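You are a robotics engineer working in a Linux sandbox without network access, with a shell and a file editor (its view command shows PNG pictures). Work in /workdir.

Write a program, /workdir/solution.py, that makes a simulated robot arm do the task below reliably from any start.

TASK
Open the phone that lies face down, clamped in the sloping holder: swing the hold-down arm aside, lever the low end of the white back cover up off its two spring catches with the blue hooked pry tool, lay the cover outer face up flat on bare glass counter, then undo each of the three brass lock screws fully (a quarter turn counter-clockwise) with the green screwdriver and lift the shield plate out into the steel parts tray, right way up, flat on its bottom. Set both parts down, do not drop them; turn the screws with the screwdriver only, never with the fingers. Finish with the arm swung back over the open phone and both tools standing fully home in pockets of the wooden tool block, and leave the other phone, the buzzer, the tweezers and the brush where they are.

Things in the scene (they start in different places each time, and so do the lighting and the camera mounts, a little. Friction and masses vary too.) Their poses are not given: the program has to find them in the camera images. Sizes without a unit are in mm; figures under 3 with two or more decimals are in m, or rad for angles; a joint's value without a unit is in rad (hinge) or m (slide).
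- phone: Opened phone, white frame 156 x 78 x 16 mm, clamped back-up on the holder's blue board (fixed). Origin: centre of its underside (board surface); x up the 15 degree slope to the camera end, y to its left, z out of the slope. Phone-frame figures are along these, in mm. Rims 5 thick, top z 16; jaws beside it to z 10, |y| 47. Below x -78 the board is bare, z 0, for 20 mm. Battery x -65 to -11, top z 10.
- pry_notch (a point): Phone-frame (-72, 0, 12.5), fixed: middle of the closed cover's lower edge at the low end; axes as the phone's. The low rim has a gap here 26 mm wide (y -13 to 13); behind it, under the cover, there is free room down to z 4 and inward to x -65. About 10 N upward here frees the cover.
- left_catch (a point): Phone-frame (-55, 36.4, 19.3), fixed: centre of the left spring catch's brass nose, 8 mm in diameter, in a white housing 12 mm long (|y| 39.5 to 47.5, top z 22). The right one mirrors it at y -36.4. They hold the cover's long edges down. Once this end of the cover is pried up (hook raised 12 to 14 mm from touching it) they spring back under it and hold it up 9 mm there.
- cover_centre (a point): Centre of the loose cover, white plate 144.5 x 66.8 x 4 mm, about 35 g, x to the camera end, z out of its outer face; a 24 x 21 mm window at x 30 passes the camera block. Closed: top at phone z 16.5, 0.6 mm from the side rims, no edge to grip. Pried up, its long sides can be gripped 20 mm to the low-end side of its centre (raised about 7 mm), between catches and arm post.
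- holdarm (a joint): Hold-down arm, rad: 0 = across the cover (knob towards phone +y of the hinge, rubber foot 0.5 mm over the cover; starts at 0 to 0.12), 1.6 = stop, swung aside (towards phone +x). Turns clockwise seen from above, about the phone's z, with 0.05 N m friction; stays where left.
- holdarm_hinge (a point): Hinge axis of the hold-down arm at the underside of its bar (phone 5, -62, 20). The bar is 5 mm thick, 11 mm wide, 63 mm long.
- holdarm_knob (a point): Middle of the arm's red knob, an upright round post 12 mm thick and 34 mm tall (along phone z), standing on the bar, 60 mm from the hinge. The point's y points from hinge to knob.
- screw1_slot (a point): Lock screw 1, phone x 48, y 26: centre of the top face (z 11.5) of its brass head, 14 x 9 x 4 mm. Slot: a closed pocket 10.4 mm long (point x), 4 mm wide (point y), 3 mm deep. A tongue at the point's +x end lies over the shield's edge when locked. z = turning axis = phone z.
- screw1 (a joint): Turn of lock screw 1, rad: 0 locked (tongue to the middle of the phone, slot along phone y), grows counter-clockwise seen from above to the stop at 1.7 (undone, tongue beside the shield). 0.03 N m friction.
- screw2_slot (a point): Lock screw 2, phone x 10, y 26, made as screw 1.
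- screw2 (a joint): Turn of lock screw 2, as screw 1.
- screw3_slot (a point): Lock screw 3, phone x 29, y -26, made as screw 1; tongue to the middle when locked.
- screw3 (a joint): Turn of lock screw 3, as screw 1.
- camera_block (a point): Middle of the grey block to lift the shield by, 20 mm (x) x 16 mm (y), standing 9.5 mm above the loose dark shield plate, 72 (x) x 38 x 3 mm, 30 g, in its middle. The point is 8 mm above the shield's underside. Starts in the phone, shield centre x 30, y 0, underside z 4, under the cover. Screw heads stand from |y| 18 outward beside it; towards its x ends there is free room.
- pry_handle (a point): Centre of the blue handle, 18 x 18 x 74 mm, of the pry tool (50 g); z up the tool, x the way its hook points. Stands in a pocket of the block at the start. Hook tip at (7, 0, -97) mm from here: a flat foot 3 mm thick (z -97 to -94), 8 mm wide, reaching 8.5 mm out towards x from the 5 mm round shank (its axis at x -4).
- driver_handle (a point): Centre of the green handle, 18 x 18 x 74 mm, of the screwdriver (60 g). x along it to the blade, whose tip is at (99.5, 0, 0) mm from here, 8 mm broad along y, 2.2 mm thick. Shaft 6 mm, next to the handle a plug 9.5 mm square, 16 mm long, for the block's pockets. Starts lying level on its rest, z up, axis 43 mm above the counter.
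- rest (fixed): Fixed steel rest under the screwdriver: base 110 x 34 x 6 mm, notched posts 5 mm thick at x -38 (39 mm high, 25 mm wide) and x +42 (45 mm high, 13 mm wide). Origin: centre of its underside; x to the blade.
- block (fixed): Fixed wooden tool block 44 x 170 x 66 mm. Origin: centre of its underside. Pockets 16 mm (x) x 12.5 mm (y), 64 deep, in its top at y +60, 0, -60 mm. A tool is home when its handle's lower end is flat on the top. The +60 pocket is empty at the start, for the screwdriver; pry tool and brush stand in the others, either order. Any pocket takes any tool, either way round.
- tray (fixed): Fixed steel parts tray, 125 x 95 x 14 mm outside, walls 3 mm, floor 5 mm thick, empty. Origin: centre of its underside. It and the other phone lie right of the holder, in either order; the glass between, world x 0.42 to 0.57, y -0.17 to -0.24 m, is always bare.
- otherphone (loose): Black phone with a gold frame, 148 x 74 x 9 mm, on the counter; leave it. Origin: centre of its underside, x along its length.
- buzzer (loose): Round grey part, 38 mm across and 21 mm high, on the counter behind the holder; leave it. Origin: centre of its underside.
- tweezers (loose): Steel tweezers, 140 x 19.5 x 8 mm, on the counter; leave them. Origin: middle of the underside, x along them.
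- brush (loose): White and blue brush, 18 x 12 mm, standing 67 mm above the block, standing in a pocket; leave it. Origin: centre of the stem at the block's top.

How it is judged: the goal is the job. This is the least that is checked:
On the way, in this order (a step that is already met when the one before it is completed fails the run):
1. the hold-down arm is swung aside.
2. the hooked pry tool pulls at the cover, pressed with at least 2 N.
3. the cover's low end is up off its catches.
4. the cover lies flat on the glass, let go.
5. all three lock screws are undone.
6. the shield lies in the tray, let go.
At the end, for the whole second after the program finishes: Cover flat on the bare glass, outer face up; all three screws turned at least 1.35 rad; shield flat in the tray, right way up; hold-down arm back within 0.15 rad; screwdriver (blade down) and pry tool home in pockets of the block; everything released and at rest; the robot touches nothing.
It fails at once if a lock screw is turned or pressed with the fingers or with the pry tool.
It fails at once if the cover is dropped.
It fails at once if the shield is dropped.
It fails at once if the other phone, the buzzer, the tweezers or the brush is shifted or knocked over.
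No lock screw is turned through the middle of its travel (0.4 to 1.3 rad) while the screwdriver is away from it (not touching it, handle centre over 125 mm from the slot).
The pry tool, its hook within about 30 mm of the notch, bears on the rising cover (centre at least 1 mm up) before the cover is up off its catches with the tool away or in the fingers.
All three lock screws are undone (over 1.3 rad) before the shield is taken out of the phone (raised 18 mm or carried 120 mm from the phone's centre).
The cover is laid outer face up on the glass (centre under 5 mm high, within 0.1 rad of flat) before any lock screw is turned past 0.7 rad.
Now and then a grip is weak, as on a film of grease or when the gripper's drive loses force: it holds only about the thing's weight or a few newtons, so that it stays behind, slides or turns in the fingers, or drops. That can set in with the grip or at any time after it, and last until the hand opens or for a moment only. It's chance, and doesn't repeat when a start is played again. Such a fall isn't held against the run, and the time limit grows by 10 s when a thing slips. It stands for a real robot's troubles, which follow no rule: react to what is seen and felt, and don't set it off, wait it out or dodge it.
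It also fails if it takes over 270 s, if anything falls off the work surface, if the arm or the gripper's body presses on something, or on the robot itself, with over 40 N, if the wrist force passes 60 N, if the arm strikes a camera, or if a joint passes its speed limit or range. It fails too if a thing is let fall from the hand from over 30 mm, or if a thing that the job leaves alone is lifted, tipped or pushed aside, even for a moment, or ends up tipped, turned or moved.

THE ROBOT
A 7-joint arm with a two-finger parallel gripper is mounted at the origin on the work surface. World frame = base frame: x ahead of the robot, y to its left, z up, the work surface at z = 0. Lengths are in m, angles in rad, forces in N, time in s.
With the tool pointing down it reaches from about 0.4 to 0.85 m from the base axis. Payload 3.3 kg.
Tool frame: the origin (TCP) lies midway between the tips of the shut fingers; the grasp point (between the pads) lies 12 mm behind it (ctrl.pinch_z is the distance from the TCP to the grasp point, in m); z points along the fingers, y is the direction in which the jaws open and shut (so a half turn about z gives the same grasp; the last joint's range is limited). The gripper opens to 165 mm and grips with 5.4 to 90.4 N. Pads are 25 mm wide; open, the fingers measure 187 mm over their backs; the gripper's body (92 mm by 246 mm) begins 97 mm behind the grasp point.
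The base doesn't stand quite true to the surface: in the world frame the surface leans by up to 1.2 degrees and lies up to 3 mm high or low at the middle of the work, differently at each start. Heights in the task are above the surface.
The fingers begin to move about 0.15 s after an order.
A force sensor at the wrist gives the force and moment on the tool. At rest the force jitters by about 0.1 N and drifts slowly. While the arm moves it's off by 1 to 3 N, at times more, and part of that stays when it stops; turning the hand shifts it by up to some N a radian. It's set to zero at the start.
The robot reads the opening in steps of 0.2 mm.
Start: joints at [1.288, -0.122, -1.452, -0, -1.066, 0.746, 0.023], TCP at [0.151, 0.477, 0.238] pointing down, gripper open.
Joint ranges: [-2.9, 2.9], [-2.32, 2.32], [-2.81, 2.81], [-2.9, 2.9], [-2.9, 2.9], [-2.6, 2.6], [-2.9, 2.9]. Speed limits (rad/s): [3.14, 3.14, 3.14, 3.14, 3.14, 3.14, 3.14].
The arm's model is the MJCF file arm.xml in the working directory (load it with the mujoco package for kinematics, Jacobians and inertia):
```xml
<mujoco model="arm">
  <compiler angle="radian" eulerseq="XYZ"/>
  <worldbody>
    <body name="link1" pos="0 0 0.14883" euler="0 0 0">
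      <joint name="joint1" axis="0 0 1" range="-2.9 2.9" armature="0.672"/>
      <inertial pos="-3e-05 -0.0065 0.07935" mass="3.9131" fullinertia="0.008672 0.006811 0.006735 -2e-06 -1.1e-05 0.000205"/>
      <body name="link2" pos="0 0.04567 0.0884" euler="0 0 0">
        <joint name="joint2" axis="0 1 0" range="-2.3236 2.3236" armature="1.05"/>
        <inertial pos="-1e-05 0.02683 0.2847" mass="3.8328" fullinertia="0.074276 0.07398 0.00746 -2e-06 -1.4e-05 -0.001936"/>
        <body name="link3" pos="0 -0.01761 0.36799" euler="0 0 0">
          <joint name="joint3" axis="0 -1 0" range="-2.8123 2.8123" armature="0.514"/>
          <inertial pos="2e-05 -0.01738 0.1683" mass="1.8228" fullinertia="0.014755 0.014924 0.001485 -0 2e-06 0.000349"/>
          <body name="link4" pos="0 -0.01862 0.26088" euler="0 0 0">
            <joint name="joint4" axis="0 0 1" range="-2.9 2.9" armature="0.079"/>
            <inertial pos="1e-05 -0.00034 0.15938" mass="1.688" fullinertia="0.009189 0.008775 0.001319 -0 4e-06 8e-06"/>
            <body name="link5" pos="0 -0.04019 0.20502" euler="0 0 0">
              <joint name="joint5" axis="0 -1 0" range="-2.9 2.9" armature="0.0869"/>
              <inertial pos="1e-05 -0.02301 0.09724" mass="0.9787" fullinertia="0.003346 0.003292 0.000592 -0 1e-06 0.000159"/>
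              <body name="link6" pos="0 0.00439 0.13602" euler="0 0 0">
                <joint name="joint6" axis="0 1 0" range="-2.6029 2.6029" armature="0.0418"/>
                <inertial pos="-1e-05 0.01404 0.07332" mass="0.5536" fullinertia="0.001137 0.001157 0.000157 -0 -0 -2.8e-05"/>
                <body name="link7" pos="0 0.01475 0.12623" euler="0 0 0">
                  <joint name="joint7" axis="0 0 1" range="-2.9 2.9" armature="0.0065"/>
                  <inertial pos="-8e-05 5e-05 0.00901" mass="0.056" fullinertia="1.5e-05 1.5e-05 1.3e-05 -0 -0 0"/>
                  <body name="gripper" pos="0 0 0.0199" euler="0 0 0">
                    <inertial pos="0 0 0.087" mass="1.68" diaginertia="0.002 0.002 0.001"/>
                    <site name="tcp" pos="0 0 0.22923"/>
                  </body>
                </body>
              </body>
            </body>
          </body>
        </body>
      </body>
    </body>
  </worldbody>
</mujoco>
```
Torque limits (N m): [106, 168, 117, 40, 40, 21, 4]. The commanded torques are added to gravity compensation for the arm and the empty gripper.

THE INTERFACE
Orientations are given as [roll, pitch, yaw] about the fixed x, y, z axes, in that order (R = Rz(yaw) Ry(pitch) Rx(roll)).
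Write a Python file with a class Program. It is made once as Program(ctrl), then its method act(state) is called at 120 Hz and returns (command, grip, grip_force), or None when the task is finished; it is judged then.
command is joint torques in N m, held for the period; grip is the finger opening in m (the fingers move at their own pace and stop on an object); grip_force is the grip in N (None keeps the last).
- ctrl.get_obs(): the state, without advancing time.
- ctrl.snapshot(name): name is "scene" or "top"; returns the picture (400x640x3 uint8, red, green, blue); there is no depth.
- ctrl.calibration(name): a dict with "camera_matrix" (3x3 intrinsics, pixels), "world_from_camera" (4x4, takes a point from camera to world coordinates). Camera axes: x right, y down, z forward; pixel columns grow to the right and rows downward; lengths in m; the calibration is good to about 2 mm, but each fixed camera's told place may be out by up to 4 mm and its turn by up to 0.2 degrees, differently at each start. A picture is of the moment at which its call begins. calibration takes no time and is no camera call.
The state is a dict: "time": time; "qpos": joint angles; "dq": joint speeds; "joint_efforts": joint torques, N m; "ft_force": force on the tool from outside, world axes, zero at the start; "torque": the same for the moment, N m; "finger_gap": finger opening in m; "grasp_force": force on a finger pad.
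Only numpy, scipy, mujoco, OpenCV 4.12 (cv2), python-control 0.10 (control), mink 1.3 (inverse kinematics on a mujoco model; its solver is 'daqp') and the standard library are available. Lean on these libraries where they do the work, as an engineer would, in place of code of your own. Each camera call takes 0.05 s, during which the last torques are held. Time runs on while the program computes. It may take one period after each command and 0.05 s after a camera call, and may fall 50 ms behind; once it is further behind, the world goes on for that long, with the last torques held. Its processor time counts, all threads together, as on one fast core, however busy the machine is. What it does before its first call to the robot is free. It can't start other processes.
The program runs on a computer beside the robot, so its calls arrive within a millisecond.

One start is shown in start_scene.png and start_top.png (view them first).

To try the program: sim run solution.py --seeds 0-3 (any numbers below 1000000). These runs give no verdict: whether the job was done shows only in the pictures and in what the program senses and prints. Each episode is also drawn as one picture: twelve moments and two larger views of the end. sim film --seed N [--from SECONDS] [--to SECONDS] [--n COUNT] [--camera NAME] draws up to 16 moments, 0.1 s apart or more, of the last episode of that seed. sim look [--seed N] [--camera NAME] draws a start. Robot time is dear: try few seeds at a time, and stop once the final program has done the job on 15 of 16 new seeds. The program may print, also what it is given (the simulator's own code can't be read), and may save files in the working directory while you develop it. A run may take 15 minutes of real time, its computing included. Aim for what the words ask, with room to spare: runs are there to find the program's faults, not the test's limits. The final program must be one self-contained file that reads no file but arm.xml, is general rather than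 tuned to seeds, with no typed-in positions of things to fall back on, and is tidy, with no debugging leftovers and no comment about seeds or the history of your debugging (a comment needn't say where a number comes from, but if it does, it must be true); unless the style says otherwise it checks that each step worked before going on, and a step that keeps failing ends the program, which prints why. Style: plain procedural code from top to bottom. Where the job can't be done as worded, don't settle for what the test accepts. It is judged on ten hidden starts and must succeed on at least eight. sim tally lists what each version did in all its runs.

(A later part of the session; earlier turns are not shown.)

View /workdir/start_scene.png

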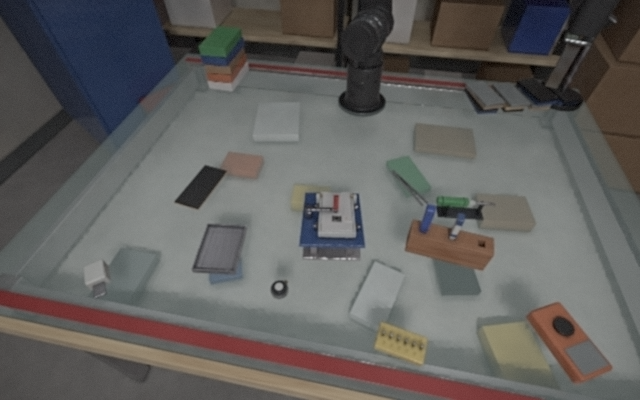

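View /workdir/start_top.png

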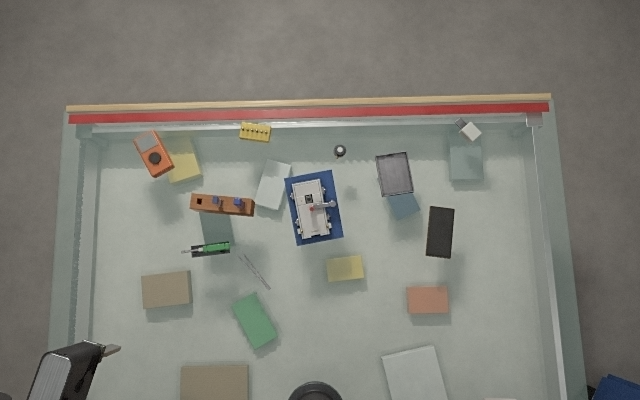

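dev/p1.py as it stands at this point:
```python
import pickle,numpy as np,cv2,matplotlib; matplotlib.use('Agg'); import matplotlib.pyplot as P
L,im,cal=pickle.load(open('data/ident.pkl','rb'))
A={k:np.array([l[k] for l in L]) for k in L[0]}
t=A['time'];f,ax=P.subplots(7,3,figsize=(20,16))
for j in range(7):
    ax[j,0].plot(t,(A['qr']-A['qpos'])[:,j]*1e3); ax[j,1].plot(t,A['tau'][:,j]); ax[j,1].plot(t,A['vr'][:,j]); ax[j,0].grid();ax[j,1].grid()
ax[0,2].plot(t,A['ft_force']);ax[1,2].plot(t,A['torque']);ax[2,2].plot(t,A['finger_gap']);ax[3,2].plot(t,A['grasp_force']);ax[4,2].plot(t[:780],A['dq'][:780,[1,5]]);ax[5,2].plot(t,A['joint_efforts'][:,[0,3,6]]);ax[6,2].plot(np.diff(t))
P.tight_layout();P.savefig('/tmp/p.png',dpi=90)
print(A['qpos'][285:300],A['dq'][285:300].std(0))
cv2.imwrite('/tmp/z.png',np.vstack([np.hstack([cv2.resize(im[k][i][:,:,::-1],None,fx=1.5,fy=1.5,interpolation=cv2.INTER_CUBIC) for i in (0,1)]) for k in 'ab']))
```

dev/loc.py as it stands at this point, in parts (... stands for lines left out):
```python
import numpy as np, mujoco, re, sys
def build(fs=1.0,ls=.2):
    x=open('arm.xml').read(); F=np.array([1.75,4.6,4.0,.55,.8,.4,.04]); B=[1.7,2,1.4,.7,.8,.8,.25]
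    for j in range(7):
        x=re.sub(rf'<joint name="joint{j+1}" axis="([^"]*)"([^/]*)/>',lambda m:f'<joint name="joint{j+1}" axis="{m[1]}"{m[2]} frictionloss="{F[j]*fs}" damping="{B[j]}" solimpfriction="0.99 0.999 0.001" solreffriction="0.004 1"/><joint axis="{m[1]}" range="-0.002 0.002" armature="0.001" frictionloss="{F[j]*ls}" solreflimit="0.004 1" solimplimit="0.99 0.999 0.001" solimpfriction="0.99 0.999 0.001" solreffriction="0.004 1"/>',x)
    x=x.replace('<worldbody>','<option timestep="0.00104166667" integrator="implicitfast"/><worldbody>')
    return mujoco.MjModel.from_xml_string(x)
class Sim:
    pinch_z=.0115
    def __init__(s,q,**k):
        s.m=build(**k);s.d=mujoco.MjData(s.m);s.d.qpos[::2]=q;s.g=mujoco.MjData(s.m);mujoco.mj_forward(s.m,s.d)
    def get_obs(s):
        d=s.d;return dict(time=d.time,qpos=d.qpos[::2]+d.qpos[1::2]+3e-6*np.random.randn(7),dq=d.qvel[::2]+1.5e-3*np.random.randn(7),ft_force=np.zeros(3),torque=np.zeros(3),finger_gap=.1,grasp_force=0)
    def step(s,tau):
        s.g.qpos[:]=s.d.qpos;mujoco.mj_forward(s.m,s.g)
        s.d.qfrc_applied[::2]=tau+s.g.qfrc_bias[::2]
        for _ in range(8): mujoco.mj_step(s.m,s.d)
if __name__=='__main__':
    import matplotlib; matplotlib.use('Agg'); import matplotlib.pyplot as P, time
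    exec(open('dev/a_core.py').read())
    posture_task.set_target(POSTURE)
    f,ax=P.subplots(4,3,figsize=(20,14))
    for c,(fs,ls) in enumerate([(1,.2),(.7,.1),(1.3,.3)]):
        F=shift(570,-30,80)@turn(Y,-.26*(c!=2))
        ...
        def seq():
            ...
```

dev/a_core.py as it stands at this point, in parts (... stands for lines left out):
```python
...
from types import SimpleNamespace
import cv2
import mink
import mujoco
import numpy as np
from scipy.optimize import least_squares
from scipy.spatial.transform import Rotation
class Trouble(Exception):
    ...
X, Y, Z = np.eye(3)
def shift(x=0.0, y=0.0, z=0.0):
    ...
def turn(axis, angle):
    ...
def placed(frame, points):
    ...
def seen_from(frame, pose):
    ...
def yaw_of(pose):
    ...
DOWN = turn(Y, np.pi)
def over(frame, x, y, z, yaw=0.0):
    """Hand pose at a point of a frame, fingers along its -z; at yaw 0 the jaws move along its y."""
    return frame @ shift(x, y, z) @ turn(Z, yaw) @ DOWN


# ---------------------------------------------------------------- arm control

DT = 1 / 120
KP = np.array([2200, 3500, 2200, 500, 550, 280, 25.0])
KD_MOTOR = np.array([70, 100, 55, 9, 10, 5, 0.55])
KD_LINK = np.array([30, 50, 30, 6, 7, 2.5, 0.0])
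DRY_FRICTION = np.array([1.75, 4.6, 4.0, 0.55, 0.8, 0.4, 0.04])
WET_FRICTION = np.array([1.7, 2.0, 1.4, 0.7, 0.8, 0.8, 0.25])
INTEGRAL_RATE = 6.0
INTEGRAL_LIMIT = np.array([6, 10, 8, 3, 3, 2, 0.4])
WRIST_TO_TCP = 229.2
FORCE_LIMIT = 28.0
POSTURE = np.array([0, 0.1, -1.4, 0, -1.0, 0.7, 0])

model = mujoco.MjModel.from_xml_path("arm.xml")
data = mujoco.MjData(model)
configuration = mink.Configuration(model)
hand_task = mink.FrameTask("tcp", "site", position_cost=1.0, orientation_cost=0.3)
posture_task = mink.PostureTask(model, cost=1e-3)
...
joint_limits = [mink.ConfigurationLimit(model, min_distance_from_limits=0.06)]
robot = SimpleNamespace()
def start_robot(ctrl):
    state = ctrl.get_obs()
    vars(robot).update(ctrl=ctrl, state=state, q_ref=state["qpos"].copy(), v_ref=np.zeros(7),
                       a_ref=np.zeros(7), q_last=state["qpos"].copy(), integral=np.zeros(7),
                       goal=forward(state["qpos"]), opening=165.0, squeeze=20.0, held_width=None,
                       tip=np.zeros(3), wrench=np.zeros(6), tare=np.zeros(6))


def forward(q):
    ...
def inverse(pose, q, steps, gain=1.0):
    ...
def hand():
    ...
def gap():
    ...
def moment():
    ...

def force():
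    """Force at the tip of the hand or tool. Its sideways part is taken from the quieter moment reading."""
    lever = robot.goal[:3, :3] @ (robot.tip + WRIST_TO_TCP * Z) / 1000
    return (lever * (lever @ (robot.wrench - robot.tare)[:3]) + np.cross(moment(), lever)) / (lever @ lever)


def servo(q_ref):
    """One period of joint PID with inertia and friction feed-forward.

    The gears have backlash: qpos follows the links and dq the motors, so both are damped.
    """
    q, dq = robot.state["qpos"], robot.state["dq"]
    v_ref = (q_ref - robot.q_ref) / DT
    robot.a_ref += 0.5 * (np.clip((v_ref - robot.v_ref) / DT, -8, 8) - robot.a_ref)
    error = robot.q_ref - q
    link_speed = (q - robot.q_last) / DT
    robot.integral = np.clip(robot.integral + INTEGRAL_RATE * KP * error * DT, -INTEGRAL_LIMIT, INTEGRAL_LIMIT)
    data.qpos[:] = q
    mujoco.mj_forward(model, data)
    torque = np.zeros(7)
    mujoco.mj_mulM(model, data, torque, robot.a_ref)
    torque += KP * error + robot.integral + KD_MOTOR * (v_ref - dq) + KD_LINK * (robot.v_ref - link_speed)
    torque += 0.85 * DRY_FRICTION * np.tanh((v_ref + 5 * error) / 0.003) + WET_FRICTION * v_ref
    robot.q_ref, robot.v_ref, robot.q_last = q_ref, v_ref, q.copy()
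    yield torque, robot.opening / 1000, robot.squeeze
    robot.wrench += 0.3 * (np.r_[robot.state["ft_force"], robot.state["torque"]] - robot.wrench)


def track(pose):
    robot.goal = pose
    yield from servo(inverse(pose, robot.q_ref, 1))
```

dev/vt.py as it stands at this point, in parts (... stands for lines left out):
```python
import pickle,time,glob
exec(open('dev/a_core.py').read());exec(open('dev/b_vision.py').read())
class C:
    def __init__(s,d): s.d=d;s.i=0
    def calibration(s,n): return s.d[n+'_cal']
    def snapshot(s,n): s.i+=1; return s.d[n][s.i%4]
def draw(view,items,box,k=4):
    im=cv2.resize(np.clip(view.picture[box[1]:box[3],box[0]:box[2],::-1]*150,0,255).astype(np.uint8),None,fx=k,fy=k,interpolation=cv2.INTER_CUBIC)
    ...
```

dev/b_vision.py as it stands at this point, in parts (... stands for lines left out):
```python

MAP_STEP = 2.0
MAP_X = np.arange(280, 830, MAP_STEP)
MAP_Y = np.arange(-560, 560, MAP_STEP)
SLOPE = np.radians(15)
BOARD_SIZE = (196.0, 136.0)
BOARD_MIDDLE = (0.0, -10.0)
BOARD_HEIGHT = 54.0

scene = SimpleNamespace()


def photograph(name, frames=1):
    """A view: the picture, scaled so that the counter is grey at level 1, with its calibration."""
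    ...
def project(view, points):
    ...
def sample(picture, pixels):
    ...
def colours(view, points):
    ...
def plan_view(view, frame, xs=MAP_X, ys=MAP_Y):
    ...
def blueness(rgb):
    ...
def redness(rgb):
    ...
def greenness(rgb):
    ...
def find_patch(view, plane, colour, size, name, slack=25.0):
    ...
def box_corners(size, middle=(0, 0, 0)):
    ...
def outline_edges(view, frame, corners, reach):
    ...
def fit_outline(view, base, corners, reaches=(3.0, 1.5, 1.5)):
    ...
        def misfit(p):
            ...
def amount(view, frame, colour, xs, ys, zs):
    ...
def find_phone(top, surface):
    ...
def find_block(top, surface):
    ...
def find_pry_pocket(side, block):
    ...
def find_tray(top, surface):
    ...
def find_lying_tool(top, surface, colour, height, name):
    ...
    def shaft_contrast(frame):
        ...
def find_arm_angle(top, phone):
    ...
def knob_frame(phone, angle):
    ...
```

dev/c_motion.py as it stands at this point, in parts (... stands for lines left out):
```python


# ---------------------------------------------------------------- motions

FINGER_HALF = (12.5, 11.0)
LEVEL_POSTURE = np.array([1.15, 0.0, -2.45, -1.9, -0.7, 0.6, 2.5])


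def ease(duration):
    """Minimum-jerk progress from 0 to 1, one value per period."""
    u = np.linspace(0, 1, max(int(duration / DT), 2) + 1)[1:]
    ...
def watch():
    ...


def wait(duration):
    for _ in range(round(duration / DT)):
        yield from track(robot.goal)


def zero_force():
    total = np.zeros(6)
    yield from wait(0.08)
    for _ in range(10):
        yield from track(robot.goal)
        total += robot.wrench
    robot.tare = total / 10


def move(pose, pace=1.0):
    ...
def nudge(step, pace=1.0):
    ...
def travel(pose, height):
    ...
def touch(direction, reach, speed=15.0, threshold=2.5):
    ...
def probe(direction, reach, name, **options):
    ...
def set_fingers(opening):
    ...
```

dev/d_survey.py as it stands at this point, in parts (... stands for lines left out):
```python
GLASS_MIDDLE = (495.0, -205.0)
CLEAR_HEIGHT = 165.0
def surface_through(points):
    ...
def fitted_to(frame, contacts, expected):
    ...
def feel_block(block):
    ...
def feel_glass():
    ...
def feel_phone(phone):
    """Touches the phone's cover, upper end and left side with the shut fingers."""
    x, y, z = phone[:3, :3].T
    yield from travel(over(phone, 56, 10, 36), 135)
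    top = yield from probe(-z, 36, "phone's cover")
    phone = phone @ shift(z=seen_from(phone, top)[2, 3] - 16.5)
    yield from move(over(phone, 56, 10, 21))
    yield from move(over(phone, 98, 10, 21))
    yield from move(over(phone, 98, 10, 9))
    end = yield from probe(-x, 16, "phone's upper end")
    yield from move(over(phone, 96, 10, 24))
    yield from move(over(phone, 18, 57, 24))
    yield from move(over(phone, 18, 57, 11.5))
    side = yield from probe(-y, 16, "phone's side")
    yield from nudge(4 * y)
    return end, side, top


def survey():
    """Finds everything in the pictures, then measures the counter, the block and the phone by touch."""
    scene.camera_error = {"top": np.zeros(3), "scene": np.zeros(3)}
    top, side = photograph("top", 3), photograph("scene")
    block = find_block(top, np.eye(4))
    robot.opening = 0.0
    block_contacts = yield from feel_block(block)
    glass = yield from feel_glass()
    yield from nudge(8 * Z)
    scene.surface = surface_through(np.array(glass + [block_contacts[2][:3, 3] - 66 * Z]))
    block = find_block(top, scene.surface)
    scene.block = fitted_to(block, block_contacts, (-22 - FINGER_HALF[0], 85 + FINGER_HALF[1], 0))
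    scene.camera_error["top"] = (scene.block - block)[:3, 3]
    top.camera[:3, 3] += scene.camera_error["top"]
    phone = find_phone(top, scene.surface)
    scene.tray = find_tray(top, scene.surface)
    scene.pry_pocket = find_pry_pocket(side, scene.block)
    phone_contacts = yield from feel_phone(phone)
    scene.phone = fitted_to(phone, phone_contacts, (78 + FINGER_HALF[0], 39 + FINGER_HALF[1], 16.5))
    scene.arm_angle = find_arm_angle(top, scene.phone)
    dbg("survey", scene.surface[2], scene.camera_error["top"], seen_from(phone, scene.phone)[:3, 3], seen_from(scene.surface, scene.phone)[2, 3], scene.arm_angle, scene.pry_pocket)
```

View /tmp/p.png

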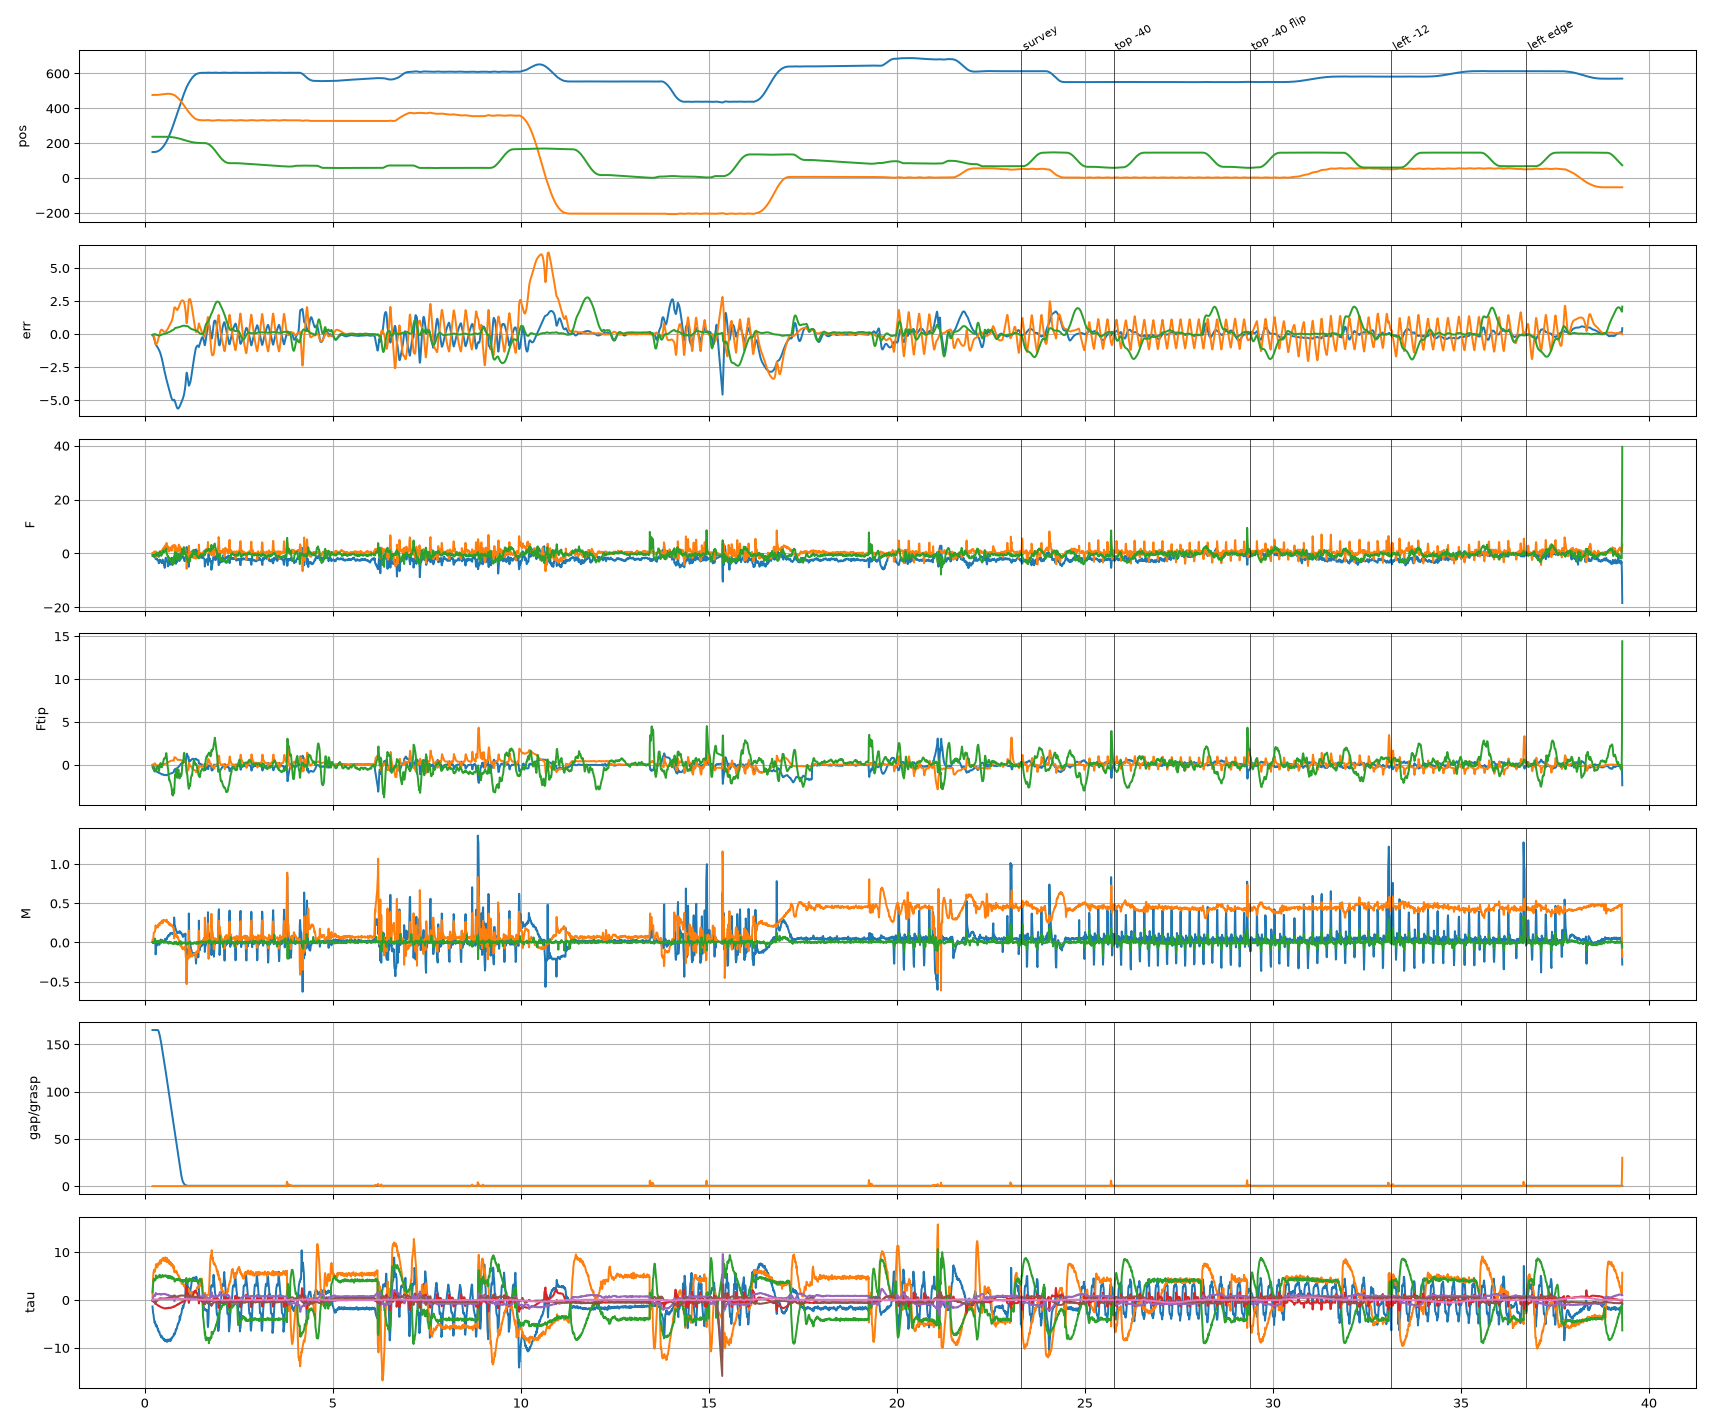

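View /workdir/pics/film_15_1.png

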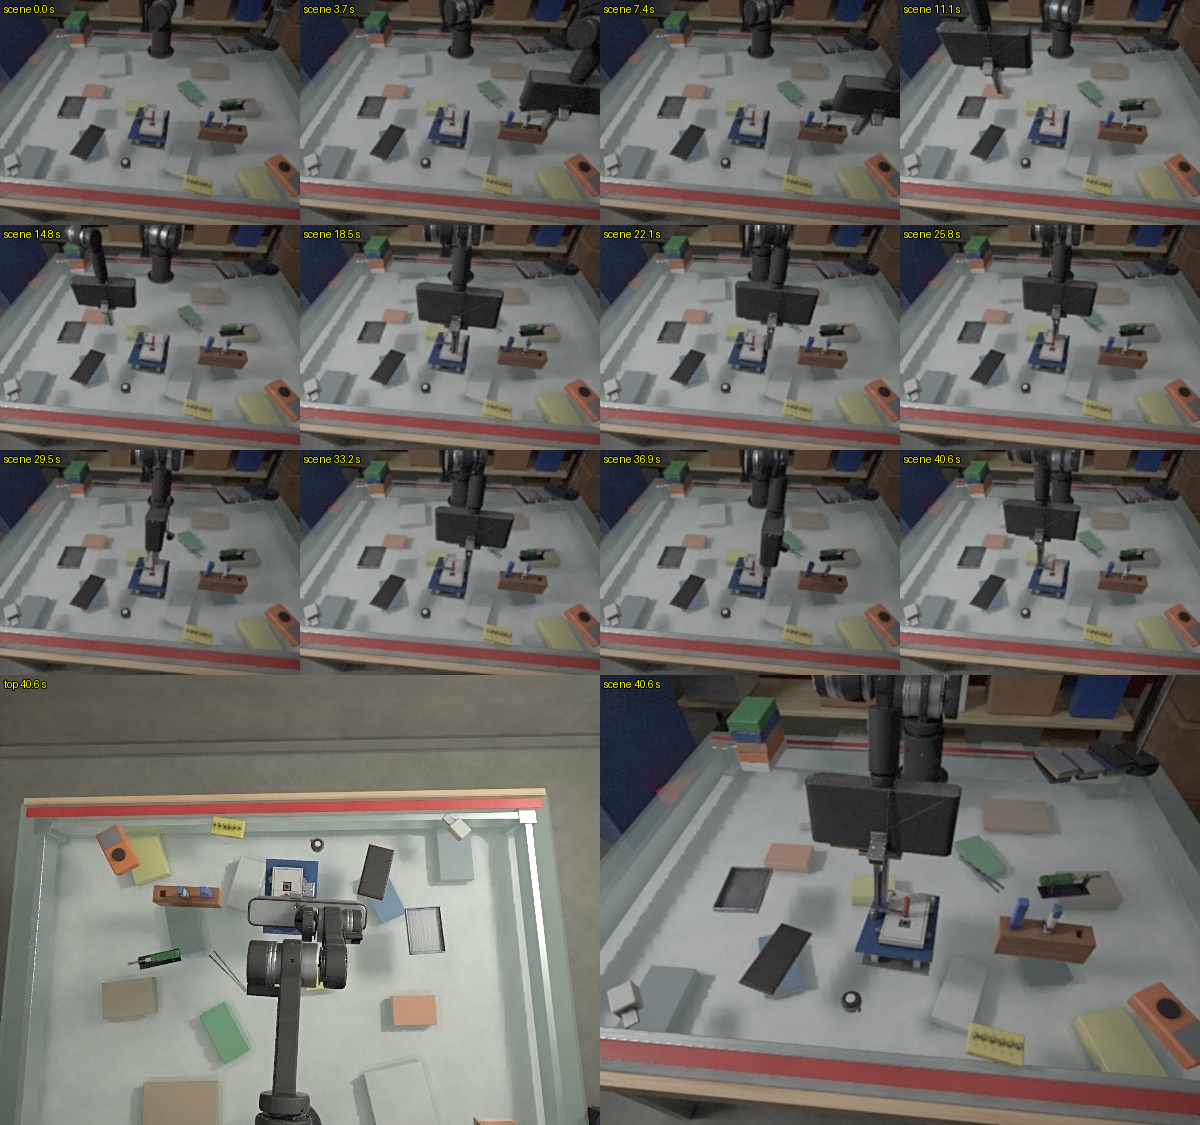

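```bash
cd /workdir; python - <<'E'
import pickle,numpy as np,matplotlib; matplotlib.use('Agg'); import matplotlib.pyplot as P
L,M,I,S=pickle.load(open('data/run_98661.pkl','rb'))
f,ax=P.subplots(3,2,figsize=(18,10))
for c,(a,b) in enumerate([(24.8,25.6),(4.1,5.2)]):
    s=L[(L[:,0]>a)&(L[:,0]<b)];e=s[:,1:8]-s[:,32:39]
    ax[0,c].plot(s[:,0],e[:,[0,3,5]]*1e3,'.-');ax[1,c].plot(s[1:,0],np.diff(s[:,[1,4,6]],axis=0)*120,'.-');ax[2,c].plot(s[:,0],s[:,[22,25,27]],'.-')
for a in ax.ravel():a.grid()
P.tight_layout();P.savefig('/tmp/p.png',dpi=85)
E
```

View /tmp/p.png

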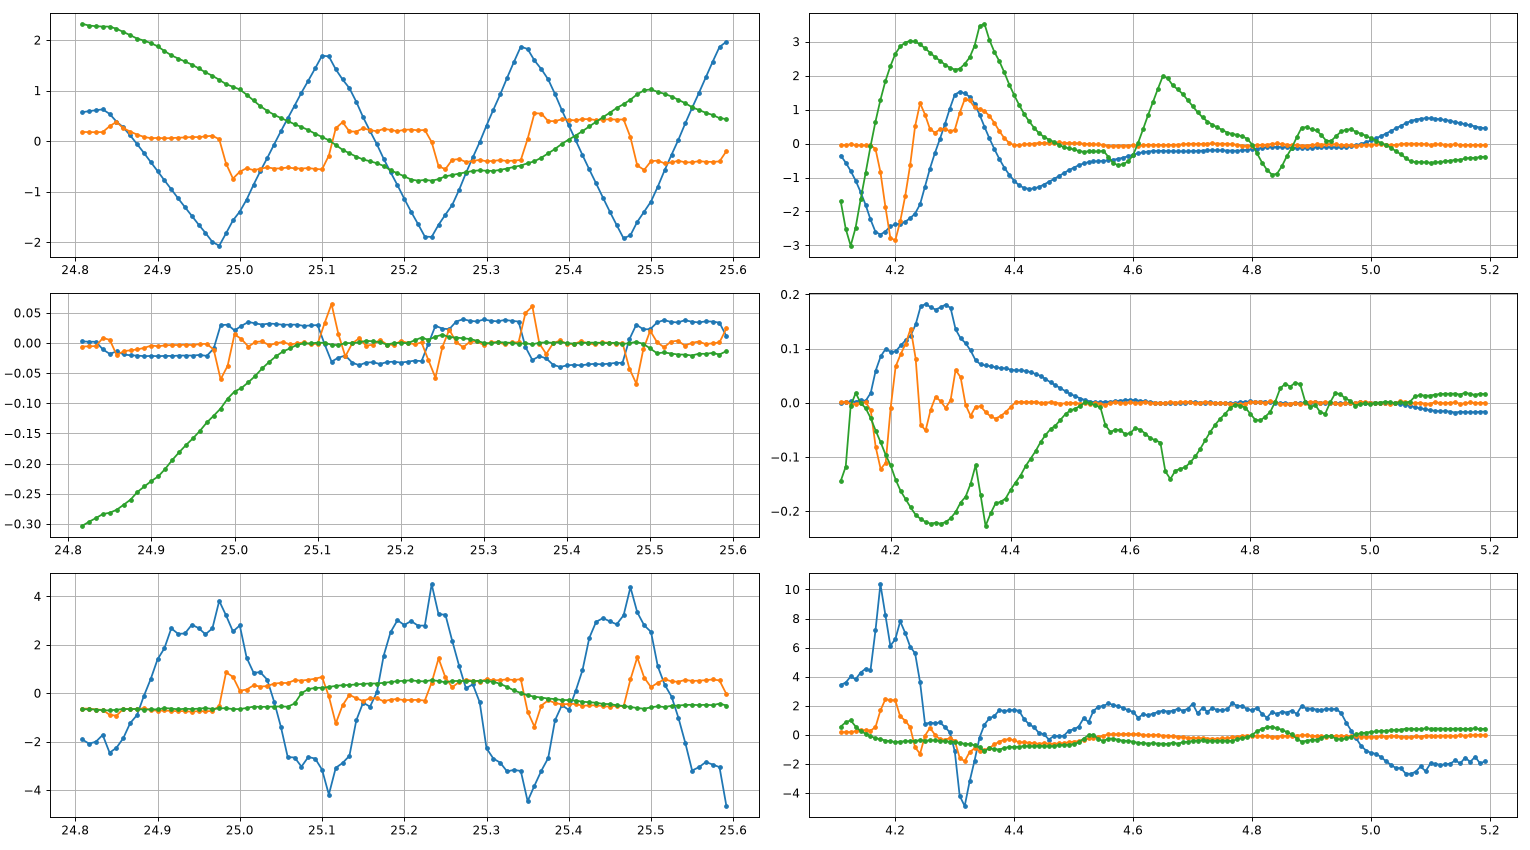

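```bash
cd /workdir; python - <<'E'
s=open('dev/a_core.py').read()
a=s.index('def servo');b=s.index('def track')
s=s[:a]+'''def servo(q_ref):
    """One period of joint PID with inertia and friction feed-forward.

    The gears have backlash: qpos follows the links and dq the motors. Fast feedback comes from the
    motors and slow feedback from the links, so that an unloaded link is not batted to and fro.
    """
    q, dq = robot.state["qpos"], robot.state["dq"]
    period = max(robot.state["time"] - robot.last["time"], DT)
    link_speed = (q - robot.last["qpos"]) / period
    robot.play += (link_speed - (dq + robot.last["dq"]) / 2) * period
    robot.play = np.clip(robot.play * PLAY_MEMORY, -0.004, 0.004)
    v_ref = (q_ref - robot.q_ref) / DT
    robot.a_ref += 0.5 * (np.clip((v_ref - robot.v_ref) / DT, -8, 8) - robot.a_ref)
    error = robot.q_ref - q + PLAY_SHARE * robot.play
    robot.integral = np.clip(robot.integral + INTEGRAL_RATE * KP * error * DT, -INTEGRAL_LIMIT, INTEGRAL_LIMIT)
    data.qpos[:] = q
    mujoco.mj_forward(model, data)
    torque = np.zeros(7)
    mujoco.mj_mulM(model, data, torque, robot.a_ref)
    torque += KP * error + robot.integral + KD_MOTOR * (v_ref - dq) + KD_LINK * (robot.v_ref - link_speed)
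    torque += 0.85 * DRY_FRICTION * np.tanh((v_ref + 5 * error) / 0.003) + WET_FRICTION * v_ref
    robot.q_ref, robot.v_ref, robot.last = q_ref, v_ref, robot.state
    yield torque, robot.opening / 1000, robot.squeeze
    robot.wrench += 0.3 * (np.r_[robot.state["ft_force"], robot.state["torque"]] - robot.wrench)


'''+s[b:]
s=s.replace('q_last=state["qpos"].copy(),','last=state, play=np.zeros(7),').replace('INTEGRAL_RATE = 6.0','PLAY_MEMORY = np.array([0.97, 0, 0, 0, 0, 0, 0])\nPLAY_SHARE = 1.0\nINTEGRAL_RATE = 6.0')
open('dev/a_core.py','w').write(s)
s=open('dev/loc.py').read()
s=s[:s.index("if __name__")].replace('def build(fs=1.0,ls=.2):','def build(fs=1.0,ls=.2,ld=0,gy=0):').replace('armature="0.001"','armature="0.001" damping="{B[j]*ld}"').replace('integrator="implicitfast"','integrator="implicitfast" gravity="0 %f -9.81"').replace("<worldbody>')\n","<worldbody>'%gy)\n")
open('dev/loc.py','w').write(s)
E
cat > dev/tune.py <<'E'
import sys;sys.path.insert(0,'dev')
from loc import Sim
import itertools,multiprocessing as mp
exec(open('dev/a_core.py').read());exec(open('dev/c_motion.py').read())
def trial(par,plant):
    g=globals();PLAY_MEMORY[0],g['PLAY_SHARE'],KP[0],KD_LINK[0],KD_MOTOR[0]=par
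    np.random.seed(0);F=shift(570,-30,80)@turn(Y,-.26)
    q=inverse(over(F,0,0,100),POSTURE,100,.5);S=Sim(q,**plant);start_robot(S);W=[0]
    def seq():
        yield from wait(.3)
        for p in [(48,26),(10,26),(29,-26),(29,200),(0,0),(0,4)]:
            W[0]=0;yield from move(over(F,*p,100));yield from move(over(F,*p,88));yield from wait(.3)
            W[0]=1;yield from move(over(F,*p,80),.25);W[0]=0;yield from move(over(F,*p,100))
    E=[];w=[]
    for tau,_,_ in seq():
        S.step(tau);robot.state=S.get_obs();E.append((hand()-forward(robot.q_ref))[:3,3]);w.append(W[0])
    return np.array(E),np.array(w,bool)
plants=[dict(ls=.06),dict(ls=0.001,ld=2.),dict(ls=.02,ld=1,gy=.03),dict(ls=.03,ld=1,gy=.15)]
def ev(par):
    r=[trial(par,p) for p in plants]
    return par,[np.sqrt((E[w,1]**2).mean()) for E,w in r],max(abs(E[w,1]).max() for E,w in r),np.mean([E[:,1].std() for E,w in r])
if __name__=='__main__':
    ps=[(0,1,2200,30,70)]+list(itertools.product([0.9,.95,.98],[.6,1],[1000,2200],[0,30,70],[85]))+[(0,1,k,d,85) for k in (500,1000,2200) for d in (0,40,80,130)]
    for par,a,b,c in mp.Pool(4).map(ev,ps): print(par,np.round(a,2),round(b,2),round(c,2))
E
OMP_NUM_THREADS=1 python dev/tune.py
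```

```text
(0, 1, 2200, 30, 70) [0.44 0.56 0.59 0.09] 1.32 0.52
(0.9, 0.6, 1000, 0, 85) [0.08 0.86 0.34 0.12] 1.71 0.7
(0.9, 0.6, 1000, 30, 85) [0.12 0.65 0.13 0.09] 1.48 0.59
(0.9, 0.6, 1000, 70, 85) [0.12 0.56 0.14 0.1 ] 1.27 0.51
(0.9, 0.6, 2200, 0, 85) [0.67 0.83 0.73 0.08] 1.62 0.73
(0.9, 0.6, 2200, 30, 85) [0.13 0.58 0.27 0.09] 1.38 0.53
(0.9, 0.6, 2200, 70, 85) [0.1  0.43 0.18 0.09] 1.07 0.44
(0.9, 1, 1000, 0, 85) [0.15 0.95 0.16 0.08] 1.85 0.75
(0.9, 1, 1000, 30, 85) [0.12 0.77 0.15 0.09] 1.62 0.65
(0.9, 1, 1000, 70, 85) [0.14 0.7  0.15 0.11] 1.46 0.58
(0.9, 1, 2200, 0, 85) [0.58 0.96 0.73 0.09] 1.9 0.78
(0.9, 1, 2200, 30, 85) [0.1  0.78 0.27 0.08] 1.51 0.63
(0.9, 1, 2200, 70, 85) [0.12 0.63 0.17 0.08] 1.37 0.55
(0.95, 0.6, 1000, 0, 85) [0.11 0.72 0.2  0.08] 1.55 0.64
(0.95, 0.6, 1000, 30, 85) [0.09 0.63 0.18 0.09] 1.37 0.57
(0.95, 0.6, 1000, 70, 85) [0.14 0.49 0.14 0.08] 1.16 0.48
(0.95, 0.6, 2200, 0, 85) [0.12 0.61 0.35 0.07] 1.45 0.58
(0.95, 0.6, 2200, 30, 85) [0.11 0.47 0.21 0.07] 1.21 0.5
(0.95, 0.6, 2200, 70, 85) [0.11 0.4  0.18 0.07] 1.0 0.45
(0.95, 1, 1000, 0, 85) [0.08 0.84 0.24 0.08] 1.76 0.74
(0.95, 1, 1000, 30, 85) [0.11 0.72 0.17 0.1 ] 1.62 0.66
(0.95, 1, 1000, 70, 85) [0.16 0.58 0.2  0.1 ] 1.49 0.58
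(0.95, 1, 2200, 0, 85) [0.13 0.71 0.28 0.07] 1.61 0.7
(0.95, 1, 2200, 30, 85) [0.13 0.69 0.23 0.07] 1.51 0.66
(0.95, 1, 2200, 70, 85) [0.12 0.62 0.2  0.07] 1.36 0.61
(0.98, 0.6, 1000, 0, 85) [0.15 0.51 0.28 0.14] 1.17 0.61
(0.98, 0.6, 1000, 30, 85) [0.15 0.42 0.25 0.13] 1.15 0.53
(0.98, 0.6, 1000, 70, 85) [0.15 0.31 0.26 0.16] 1.08 0.47
(0.98, 0.6, 2200, 0, 85) [0.15 0.39 0.28 0.11] 1.17 0.54
(0.98, 0.6, 2200, 30, 85) [0.18 0.32 0.26 0.11] 0.99 0.5
(0.98, 0.6, 2200, 70, 85) [0.16 0.33 0.24 0.11] 0.82 0.46
(0.98, 1, 1000, 0, 85) [0.22 0.65 0.39 0.21] 1.68 0.75
(0.98, 1, 1000, 30, 85) [0.19 0.61 0.4  0.21] 1.57 0.7
(0.98, 1, 1000, 70, 85) [0.22 0.39 0.45 0.25] 1.47 0.64
(0.98, 1, 2200, 0, 85) [0.26 0.55 0.45 0.17] 1.46 0.74
(0.98, 1, 2200, 30, 85) [0.25 0.56 0.44 0.18] 1.48 0.72
(0.98, 1, 2200, 70, 85) [0.24 0.56 0.43 0.19] 1.54 0.69
(0, 1, 500, 0, 85) [0.23 0.76 0.15 0.14] 1.65 0.77
(0, 1, 500, 40, 85) [0.18 0.71 0.2  0.17] 1.62 0.63
(0, 1, 500, 80, 85) [0.22 0.55 0.25 0.19] 1.54 0.55
(0, 1, 500, 130, 85) [0.25 0.44 0.32 0.17] 1.28 0.49
(0, 1, 1000, 0, 85) [0.3  0.84 0.43 0.1 ] 1.67 0.72
(0, 1, 1000, 40, 85) [0.1  0.56 0.12 0.12] 1.35 0.52
(0, 1, 1000, 80, 85) [0.12 0.43 0.12 0.12] 1.09 0.45
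(0, 1, 1000, 130, 85) [0.15 0.34 0.16 0.12] 1.0 0.4
(0, 1, 2200, 0, 85) [1.18 1.09 1.13 0.67] 2.6 0.97
(0, 1, 2200, 40, 85) [0.34 0.48 0.55 0.07] 1.28 0.48
(0, 1, 2200, 80, 85) [0.09 0.39 0.15 0.09] 0.91 0.37
(0, 1, 2200, 130, 85) [0.08 0.28 0.13 0.09] 0.73 0.33
```

```bash
cd /workdir; sed -i 's/^    ps=.*/    ps=[(0,1,k,d,m) for k in (1400,2200) for d in (130,180,240,320) for m in (60,85)]/' dev/tune.py; OMP_NUM_THREADS=1 python dev/tune.py
python - <<'E'
s=open('dev/a_core.py').read()
s=s.replace('''    robot.play += (link_speed - (dq + robot.last["dq"]) / 2) * period
    robot.play = np.clip(robot.play * PLAY_MEMORY, -0.004, 0.004)
''','').replace(' + PLAY_SHARE * robot.play','').replace(' play=np.zeros(7),','').replace('PLAY_MEMORY = np.array([0.97, 0, 0, 0, 0, 0, 0])\nPLAY_SHARE = 1.0\n','')
s=s.replace('''dq the motors. Fast feedback comes from the
    motors and slow feedback from the links, so that an unloaded link is not batted to and fro.''','''dq the motors. Both are damped, the
    first link heavily, because no weight holds it against one side of its play.''')
open('dev/a_core.py','w').write(s)
E
```

```text
(0, 1, 1400, 130, 60) [0.1  0.21 0.12 0.09] 0.64 0.32
(0, 1, 1400, 130, 85) [0.13 0.26 0.13 0.1 ] 0.81 0.36
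(0, 1, 1400, 180, 60) [0.91 0.69 0.17 0.08] 1.71 0.56
(0, 1, 1400, 180, 85) [0.13 0.25 0.16 0.1 ] 0.74 0.33
(0, 1, 1400, 240, 60) [1.72 1.7  2.06 2.12] 5.76 1.85
(0, 1, 1400, 240, 85) [2.27 0.25 2.32 2.36] 8.2 1.73
(0, 1, 1400, 320, 60) [19.17 22.09 21.98 21.78] 60.59 16.76
(0, 1, 1400, 320, 85) [21.89 21.6  21.63 24.66] 66.85 18.03
(0, 1, 2200, 130, 60) [0.07 0.23 0.19 0.08] 0.68 0.3
(0, 1, 2200, 130, 85) [0.08 0.28 0.13 0.09] 0.73 0.33
(0, 1, 2200, 180, 60) [0.9  0.81 0.9  0.77] 1.88 0.86
(0, 1, 2200, 180, 85) [0.07 0.19 0.1  0.1 ] 0.57 0.3
(0, 1, 2200, 240, 60) [2.18 2.26 2.42 2.54] 7.66 2.23
(0, 1, 2200, 240, 85) [2.48 2.42 2.46 2.5 ] 8.69 2.31
(0, 1, 2200, 320, 60) [26.13 25.38 25.49 25.83] 68.57 19.14
(0, 1, 2200, 320, 85) [24.64 24.57 27.46 27.99] 76.57 20.05
```

```bash
cd /workdir; python - <<'E'
s=open('dev/a_core.py').read()
s=s.replace('KP = np.array([2200,','KP = np.array([1600,').replace('KD_MOTOR = np.array([70,','KD_MOTOR = np.array([80,').replace('KD_LINK = np.array([30,','KD_LINK = np.array([110,')
open('dev/a_core.py','w').write(s)
s=open('dev/b_vision.py').read().replace('BOARD_HEIGHT = 54.0','BOARD_HEIGHT = 52.0');open('dev/b_vision.py','w').write(s)
s=open('dev/c_motion.py').read().replace('(12.5, 11.0)','(12.7, 11.0)')
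s=s.replace('def zero_force','''def stand_still():
    """Leaves the arm to its own friction, so that it stays put while the program looks or computes."""
    yield from wait(0.2)
    yield np.zeros(7), robot.opening / 1000, robot.squeeze


def settle():
    """Waits until the hand has stayed close to its goal for a moment."""
    calm = 0
    for _ in range(120):
        yield from track(robot.goal)
        calm = calm + 1 if np.linalg.norm((hand() - robot.goal)[:3, 3]) < 0.3 else 0
        if calm > 15:
            return


def zero_force''')
s+='''

def grip(width, squeeze, name):
    """Shuts the fingers on a thing, giving way along the jaws so that the hand centres on it."""
    yield from zero_force()
    robot.opening, robot.squeeze = 0.0, squeeze
    jaws, gaps = robot.goal[:3, 1], []
    while len(gaps) < 50 or gaps[-25] - gaps[-1] > 0.1:
        yield from track(shift(*jaws * np.clip(force() @ jaws, -8, 8) * 2.0 * DT) @ robot.goal)
        gaps.append(gap())
    dbg("grip", name, gap(), robot.state["grasp_force"], force())
    if abs(gap() - width) > 2.0:
        raise Trouble(f"the fingers did not close on the {name}")
    robot.held_width = gap()


def let_go(opening):
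    robot.held_width, robot.tip = None, np.zeros(3)
    yield from set_fingers(opening)


def check_hold(name):
    if abs(gap() - robot.held_width) > 2.0:
        raise Trouble(f"lost the {name}")
'''
open('dev/c_motion.py','w').write(s)
s=open('dev/d_survey.py').read()
s=s.replace('''    yield from nudge(8 * Z)
''','''    yield from nudge(8 * Z)
    yield from stand_still()
''').replace('''    scene.pry_pocket =''','''    scene.driver = find_lying_tool(top, scene.surface, greenness, 47, "screwdriver") @ shift(z=-4)
    scene.pry_pocket =''').replace('''    scene.phone = fitted_to''','''    yield from stand_still()
    scene.phone = fitted_to''')
open('dev/d_survey.py','w').write(s)
E
cat > dev/e_job.py <<'E'


# ---------------------------------------------------------------- the steps of the job

ACROSS = -np.pi / 2
TOOL_HEIGHT = 240.0
GRIP_ABOVE_BLOCK = 15.0
SCREWS = ((48, 26), (10, 26), (29, -26))


def tip_over(frame, x, y, z, yaw=ACROSS):
    return over(frame, x, y, z, yaw) @ shift(*-robot.tip)


def tip_in(frame, pose):
    return placed(seen_from(frame, pose), robot.tip)


def swing_arm(target):
    def on_knob(angle, z=34):
        return over(knob_frame(scene.phone, angle), 0, 0, z, np.pi / 2)

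    start = scene.arm_angle
    robot.opening = 34.0
    yield from travel(on_knob(start, 68), 150)
    yield from move(on_knob(start))
    yield from grip(12, 8, "knob")
    for u in ease(2.0):
        yield from track(on_knob(start + u * (target - start)))
        watch()
    check_hold("knob")
    yield from let_go(30)
    yield from move(on_knob(target, 70))
    scene.arm_angle = target


def take_tool(pocket, length, name):
    robot.opening = 36.0
    yield from travel(over(scene.block, 0, pocket, 85, ACROSS), CLEAR_HEIGHT)
    yield from move(over(scene.block, 0, pocket, GRIP_ABOVE_BLOCK, ACROSS))
    yield from grip(18, 70, name)
    robot.tip = np.array([0, 0, GRIP_ABOVE_BLOCK + length])
    yield from nudge(scene.block[:3, 2] * (length + 10), pace=0.7)
    check_hold(name)


def insert(pose, length, name):
    """Lowers the held tool into a pocket; pose is the hand's pose with the tool home."""
    down = -scene.block[:3, 2]
    yield from travel(shift(*-down * (length + 8)) @ pose, TOOL_HEIGHT)
    yield from settle()
    contact = yield from probe(down, length + 18, "pocket", speed=35, threshold=4)
    dbg("insert", name, (contact - pose)[:3, 3])
    check_hold(name)
    if (pose - contact)[:3, 3] @ down > 5:
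        raise Trouble(f"the {name} did not go home")
    yield from let_go(36)


def return_tool(pocket, length, name):
    yield from insert(over(scene.block, 0, pocket, GRIP_ABOVE_BLOCK, ACROSS), length, name)
    yield from move(over(scene.block, 0, pocket, 90, ACROSS))


def pry():
    phone = scene.phone
    x, y, z = phone[:3, :3].T
    for yaw in (ACROSS, -ACROSS):
        yield from travel(tip_over(phone, -87, 0, 26, yaw), TOOL_HEIGHT if yaw == ACROSS else 170)
        contact = yield from probe(-z, 32, "board", speed=20)
        dbg("board", tip_in(phone, contact))
        robot.tip[2] += tip_in(phone, contact)[2]
        yield from move(tip_over(phone, -86, 0, 6.3, yaw))
        contact = yield from probe(x, 19, "notch")
        reached = tip_in(phone, contact)[0]
        dbg("notch", reached)
        if reached > -75.5:
            break
        yield from move(tip_over(phone, -87, 0, 6.3, yaw))
        yield from move(tip_over(phone, -87, 0, 30, yaw))
    yield from move(tip_over(phone, reached - 0.8, 0, 6.3, yaw))
    yield from zero_force()
    yield from move(tip_over(phone, reached - 0.8, 0, 22.5, yaw), pace=0.18)
    dbg("pried")
    yield from move(tip_over(phone, reached - 0.8, 0, 16, yaw), pace=0.4)
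    yield from move(tip_over(phone, -87, 0, 16, yaw), pace=0.6)
    yield from move(tip_over(phone, -87, 0, 40, yaw))


def move_cover():
    cover = scene.phone @ shift(72.25, 0, 12.5) @ turn(Y, 9 / 127) @ shift(-72.25)
    robot.opening = 80.0
    yield from travel(over(cover, -21, 0, 25), CLEAR_HEIGHT)
    yield from move(over(cover, -21, 0, 0.3), pace=0.6)
    yield from grip(66.8, 30, "cover")
    yield from nudge(scene.phone[:3, 2] * 20, pace=0.5)
    check_hold("cover")
    spot = scene.surface @ shift(*GLASS_MIDDLE)
    yield from travel(over(spot, -21, 0, 10), 150)
    contact = yield from probe(-Z, 16, "glass", speed=10)
    dbg("cover down", seen_from(spot, contact)[:3, 3], moment())
    check_hold("cover")
    yield from let_go(80)
    yield from nudge(20 * Z)


def stand_driver():
    robot.opening = 40.0
    yield from travel(over(scene.driver, 0, 0, 15, np.pi), CLEAR_HEIGHT)
    yield from move(over(scene.driver, 0, 0, -5, np.pi))
    yield from grip(18, 60, "screwdriver")
    robot.tip = np.array([99.5, 0, -5])
    yield from nudge(25 * Z, pace=0.7)
    check_hold("screwdriver")
    home = scene.block @ shift(0, 60, 37) @ turn(Y, np.pi / 2) @ shift(z=5)
    yield from insert(home, 62.5, "screwdriver")
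    yield from move(home @ shift(z=-30))


def measure_blade():
    phone = scene.phone
    x, y, z = phone[:3, :3].T

    def correct(contact, axis, expected):
        error = tip_in(phone, contact)[axis] - expected
        dbg("blade", axis, error)
        robot.tip = robot.tip - contact[:3, :3].T @ phone[:3, axis] * error

    yield from travel(tip_over(phone, 88, 15, 24), TOOL_HEIGHT)
    correct((yield from probe(-z, 30, "board", speed=20)), 2, 0)
    yield from move(tip_over(phone, 86, 15, 13.5))
    correct((yield from probe(-x, 14, "phone's end", speed=10, threshold=1.5)), 0, 78 + 1.1)
    yield from move(tip_over(phone, 84, 15, 24))
    yield from move(tip_over(phone, 25, 50, 24))
    yield from move(tip_over(phone, 25, 50, 13.5))
    correct((yield from probe(-y, 14, "phone's side", speed=10, threshold=1.5)), 1, 39 + 4)
    yield from move(tip_over(phone, 25, 47, 22))


def undo_screw(sx, sy):
    phone = scene.phone
    x, y, z = phone[:3, :3].T
    yield from move(tip_over(phone, sx, sy, 22))
    yield from move(tip_over(phone, sx, sy, 13))
    yield from settle()
    contact = yield from probe(-z, 7, "screw", speed=8)
    spot = tip_in(phone, contact)
    dbg("slot", spot)
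    if spot[2] > 9.5:
        raise Trouble("missed the slot")
    spot[2] += 0.4
    yield from move(tip_over(phone, *spot))
    yield from zero_force()
    angle, rate = 0.0, 0.0
    while angle < 2.15:
        rate += np.clip((1.2 if angle < 1.6 else 0.4) - rate, -4 * DT, 4 * DT)
        angle += rate * DT
        spot[:2] += np.clip(force() @ phone[:3, :2], -4, 4) * 1.5 * DT
        yield from track(tip_over(phone, *spot, ACROSS + angle))
        watch()
        if -moment() @ z > 0.18:
            break
    dbg("turned", angle, spot, moment() @ z)
    yield from move(tip_over(phone, *spot, ACROSS + angle - 0.22), pace=1.5)
    yield from move(tip_over(phone, *spot[:2], 22, ACROSS + angle - 0.22), pace=0.7)


def move_shield():
    robot.opening = 34.0
    yield from travel(over(scene.phone, 30, 0, 30, ACROSS), CLEAR_HEIGHT)
    yield from move(over(scene.phone, 30, 0, 8.5, ACROSS), pace=0.6)
    yield from grip(20, 30, "shield")
    yield from nudge(scene.phone[:3, 2] * 25, pace=0.5)
    check_hold("shield")
    yield from travel(over(scene.tray, 0, 0, 15, ACROSS), 150)
    contact = yield from probe(-Z, 18, "tray", speed=10)
    dbg("shield down", seen_from(scene.tray, contact)[:3, 3])
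    check_hold("shield")
    yield from let_go(34)
    yield from nudge(20 * Z)


def look(tag):
    yield from travel(over(np.eye(4), 250, 480, 250), 250)
    yield from stand_still()
    photograph("top"); photograph("scene")


def job():
    yield from survey()
    yield from swing_arm(1.57)
    yield from take_tool(scene.pry_pocket, 60, "pry tool")
    yield from pry()
    yield from return_tool(scene.pry_pocket, 60, "pry tool")
    yield from look(0)
    yield from move_cover()
    yield from stand_driver()
    yield from look(0)
    yield from take_tool(60, 62.5, "screwdriver")
    yield from measure_blade()
    for screw in SCREWS:
        yield from undo_screw(*screw)
    yield from return_tool(60, 62.5, "screwdriver")
    yield from look(0)
    yield from move_shield()
    yield from swing_arm(0.04)
    yield from look(0)
E
cat > dev/mk.sh <<'E'
cat dev/{a_core,b_vision,c_motion,d_survey,e_job,z_main,zz_log}.py > dev/try.py
E
bash dev/mk.sh; sim run dev/try.py --seeds 1
```

```text
seed 1: ran (135.41 s, 0.21 s of it while the program computed)
  peaks (forces smoothed over 0.04 s; joint_speed as a share of its limit): {'wrist_N': 12.24, 'joint_speed': 0.85}
  printed:
    23.6 survey [-0.02 -0.    1.    9.48] [ 3.44 -6.52 -0.06] [-0.38 -0.67 -0.09] 51.813 0.067 -60.0
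    27.2 grip knob 11.532 8.0 [-0.54  1.55  2.57]
    33.8 grip pry tool 17.67 69.98 [0.76 0.31 3.94]
    38.6 board [-86.99  -0.09   0.17]
    40.2 notch -71.346
    42.1 pried
    49.0 insert pry tool [-0.28 -0.09 -0.01]
    55.7 grip cover 66.03 29.998 [ 0.01 -0.09 -0.09]
    59.9 cover down [-20.79  -0.01   0.09] [0.04 0.01 0.  ]
    65.5 grip screwdriver 17.67 62.212 [-1.14 -1.93  7.5 ]
    72.0 insert screwdriver [ 0.2  -0.11  0.69]
    78.5 grip screwdriver 17.67 69.999 [ 0.13 -0.42  1.28]
    83.2 blade 2 -0.054
    84.5 blade 0 -0.048
    86.6 blade 1 0.277
    88.6 slot [48.09 26.02  8.58]
    91.6 turned 2.152 [48.19 26.27  8.98] -0.06
    94.9 slot [10.04 26.06  8.58]
    97.9 turned 2.152 [ 9.62 25.91  8.98] -0.067
    101.4 slot [ 29.09 -26.05   8.58]
    104.5 turned 2.152 [ 29.3  -25.93   8.98] -0.06
    112.1 insert screwdriver [-0.    0.02 -0.07]
    118.7 grip shield 19.53 30.0 [-0.68 -0.74  2.2 ]
    123.5 shield down [-0.18  0.29  2.43]
    127.6 grip knob 11.532 8.0 [-0.03  0.08  0.66]
    log data/run_98661.pkl
seed 1 drawn, picture: /workdir/pics/film_16_1.png
1 run
```

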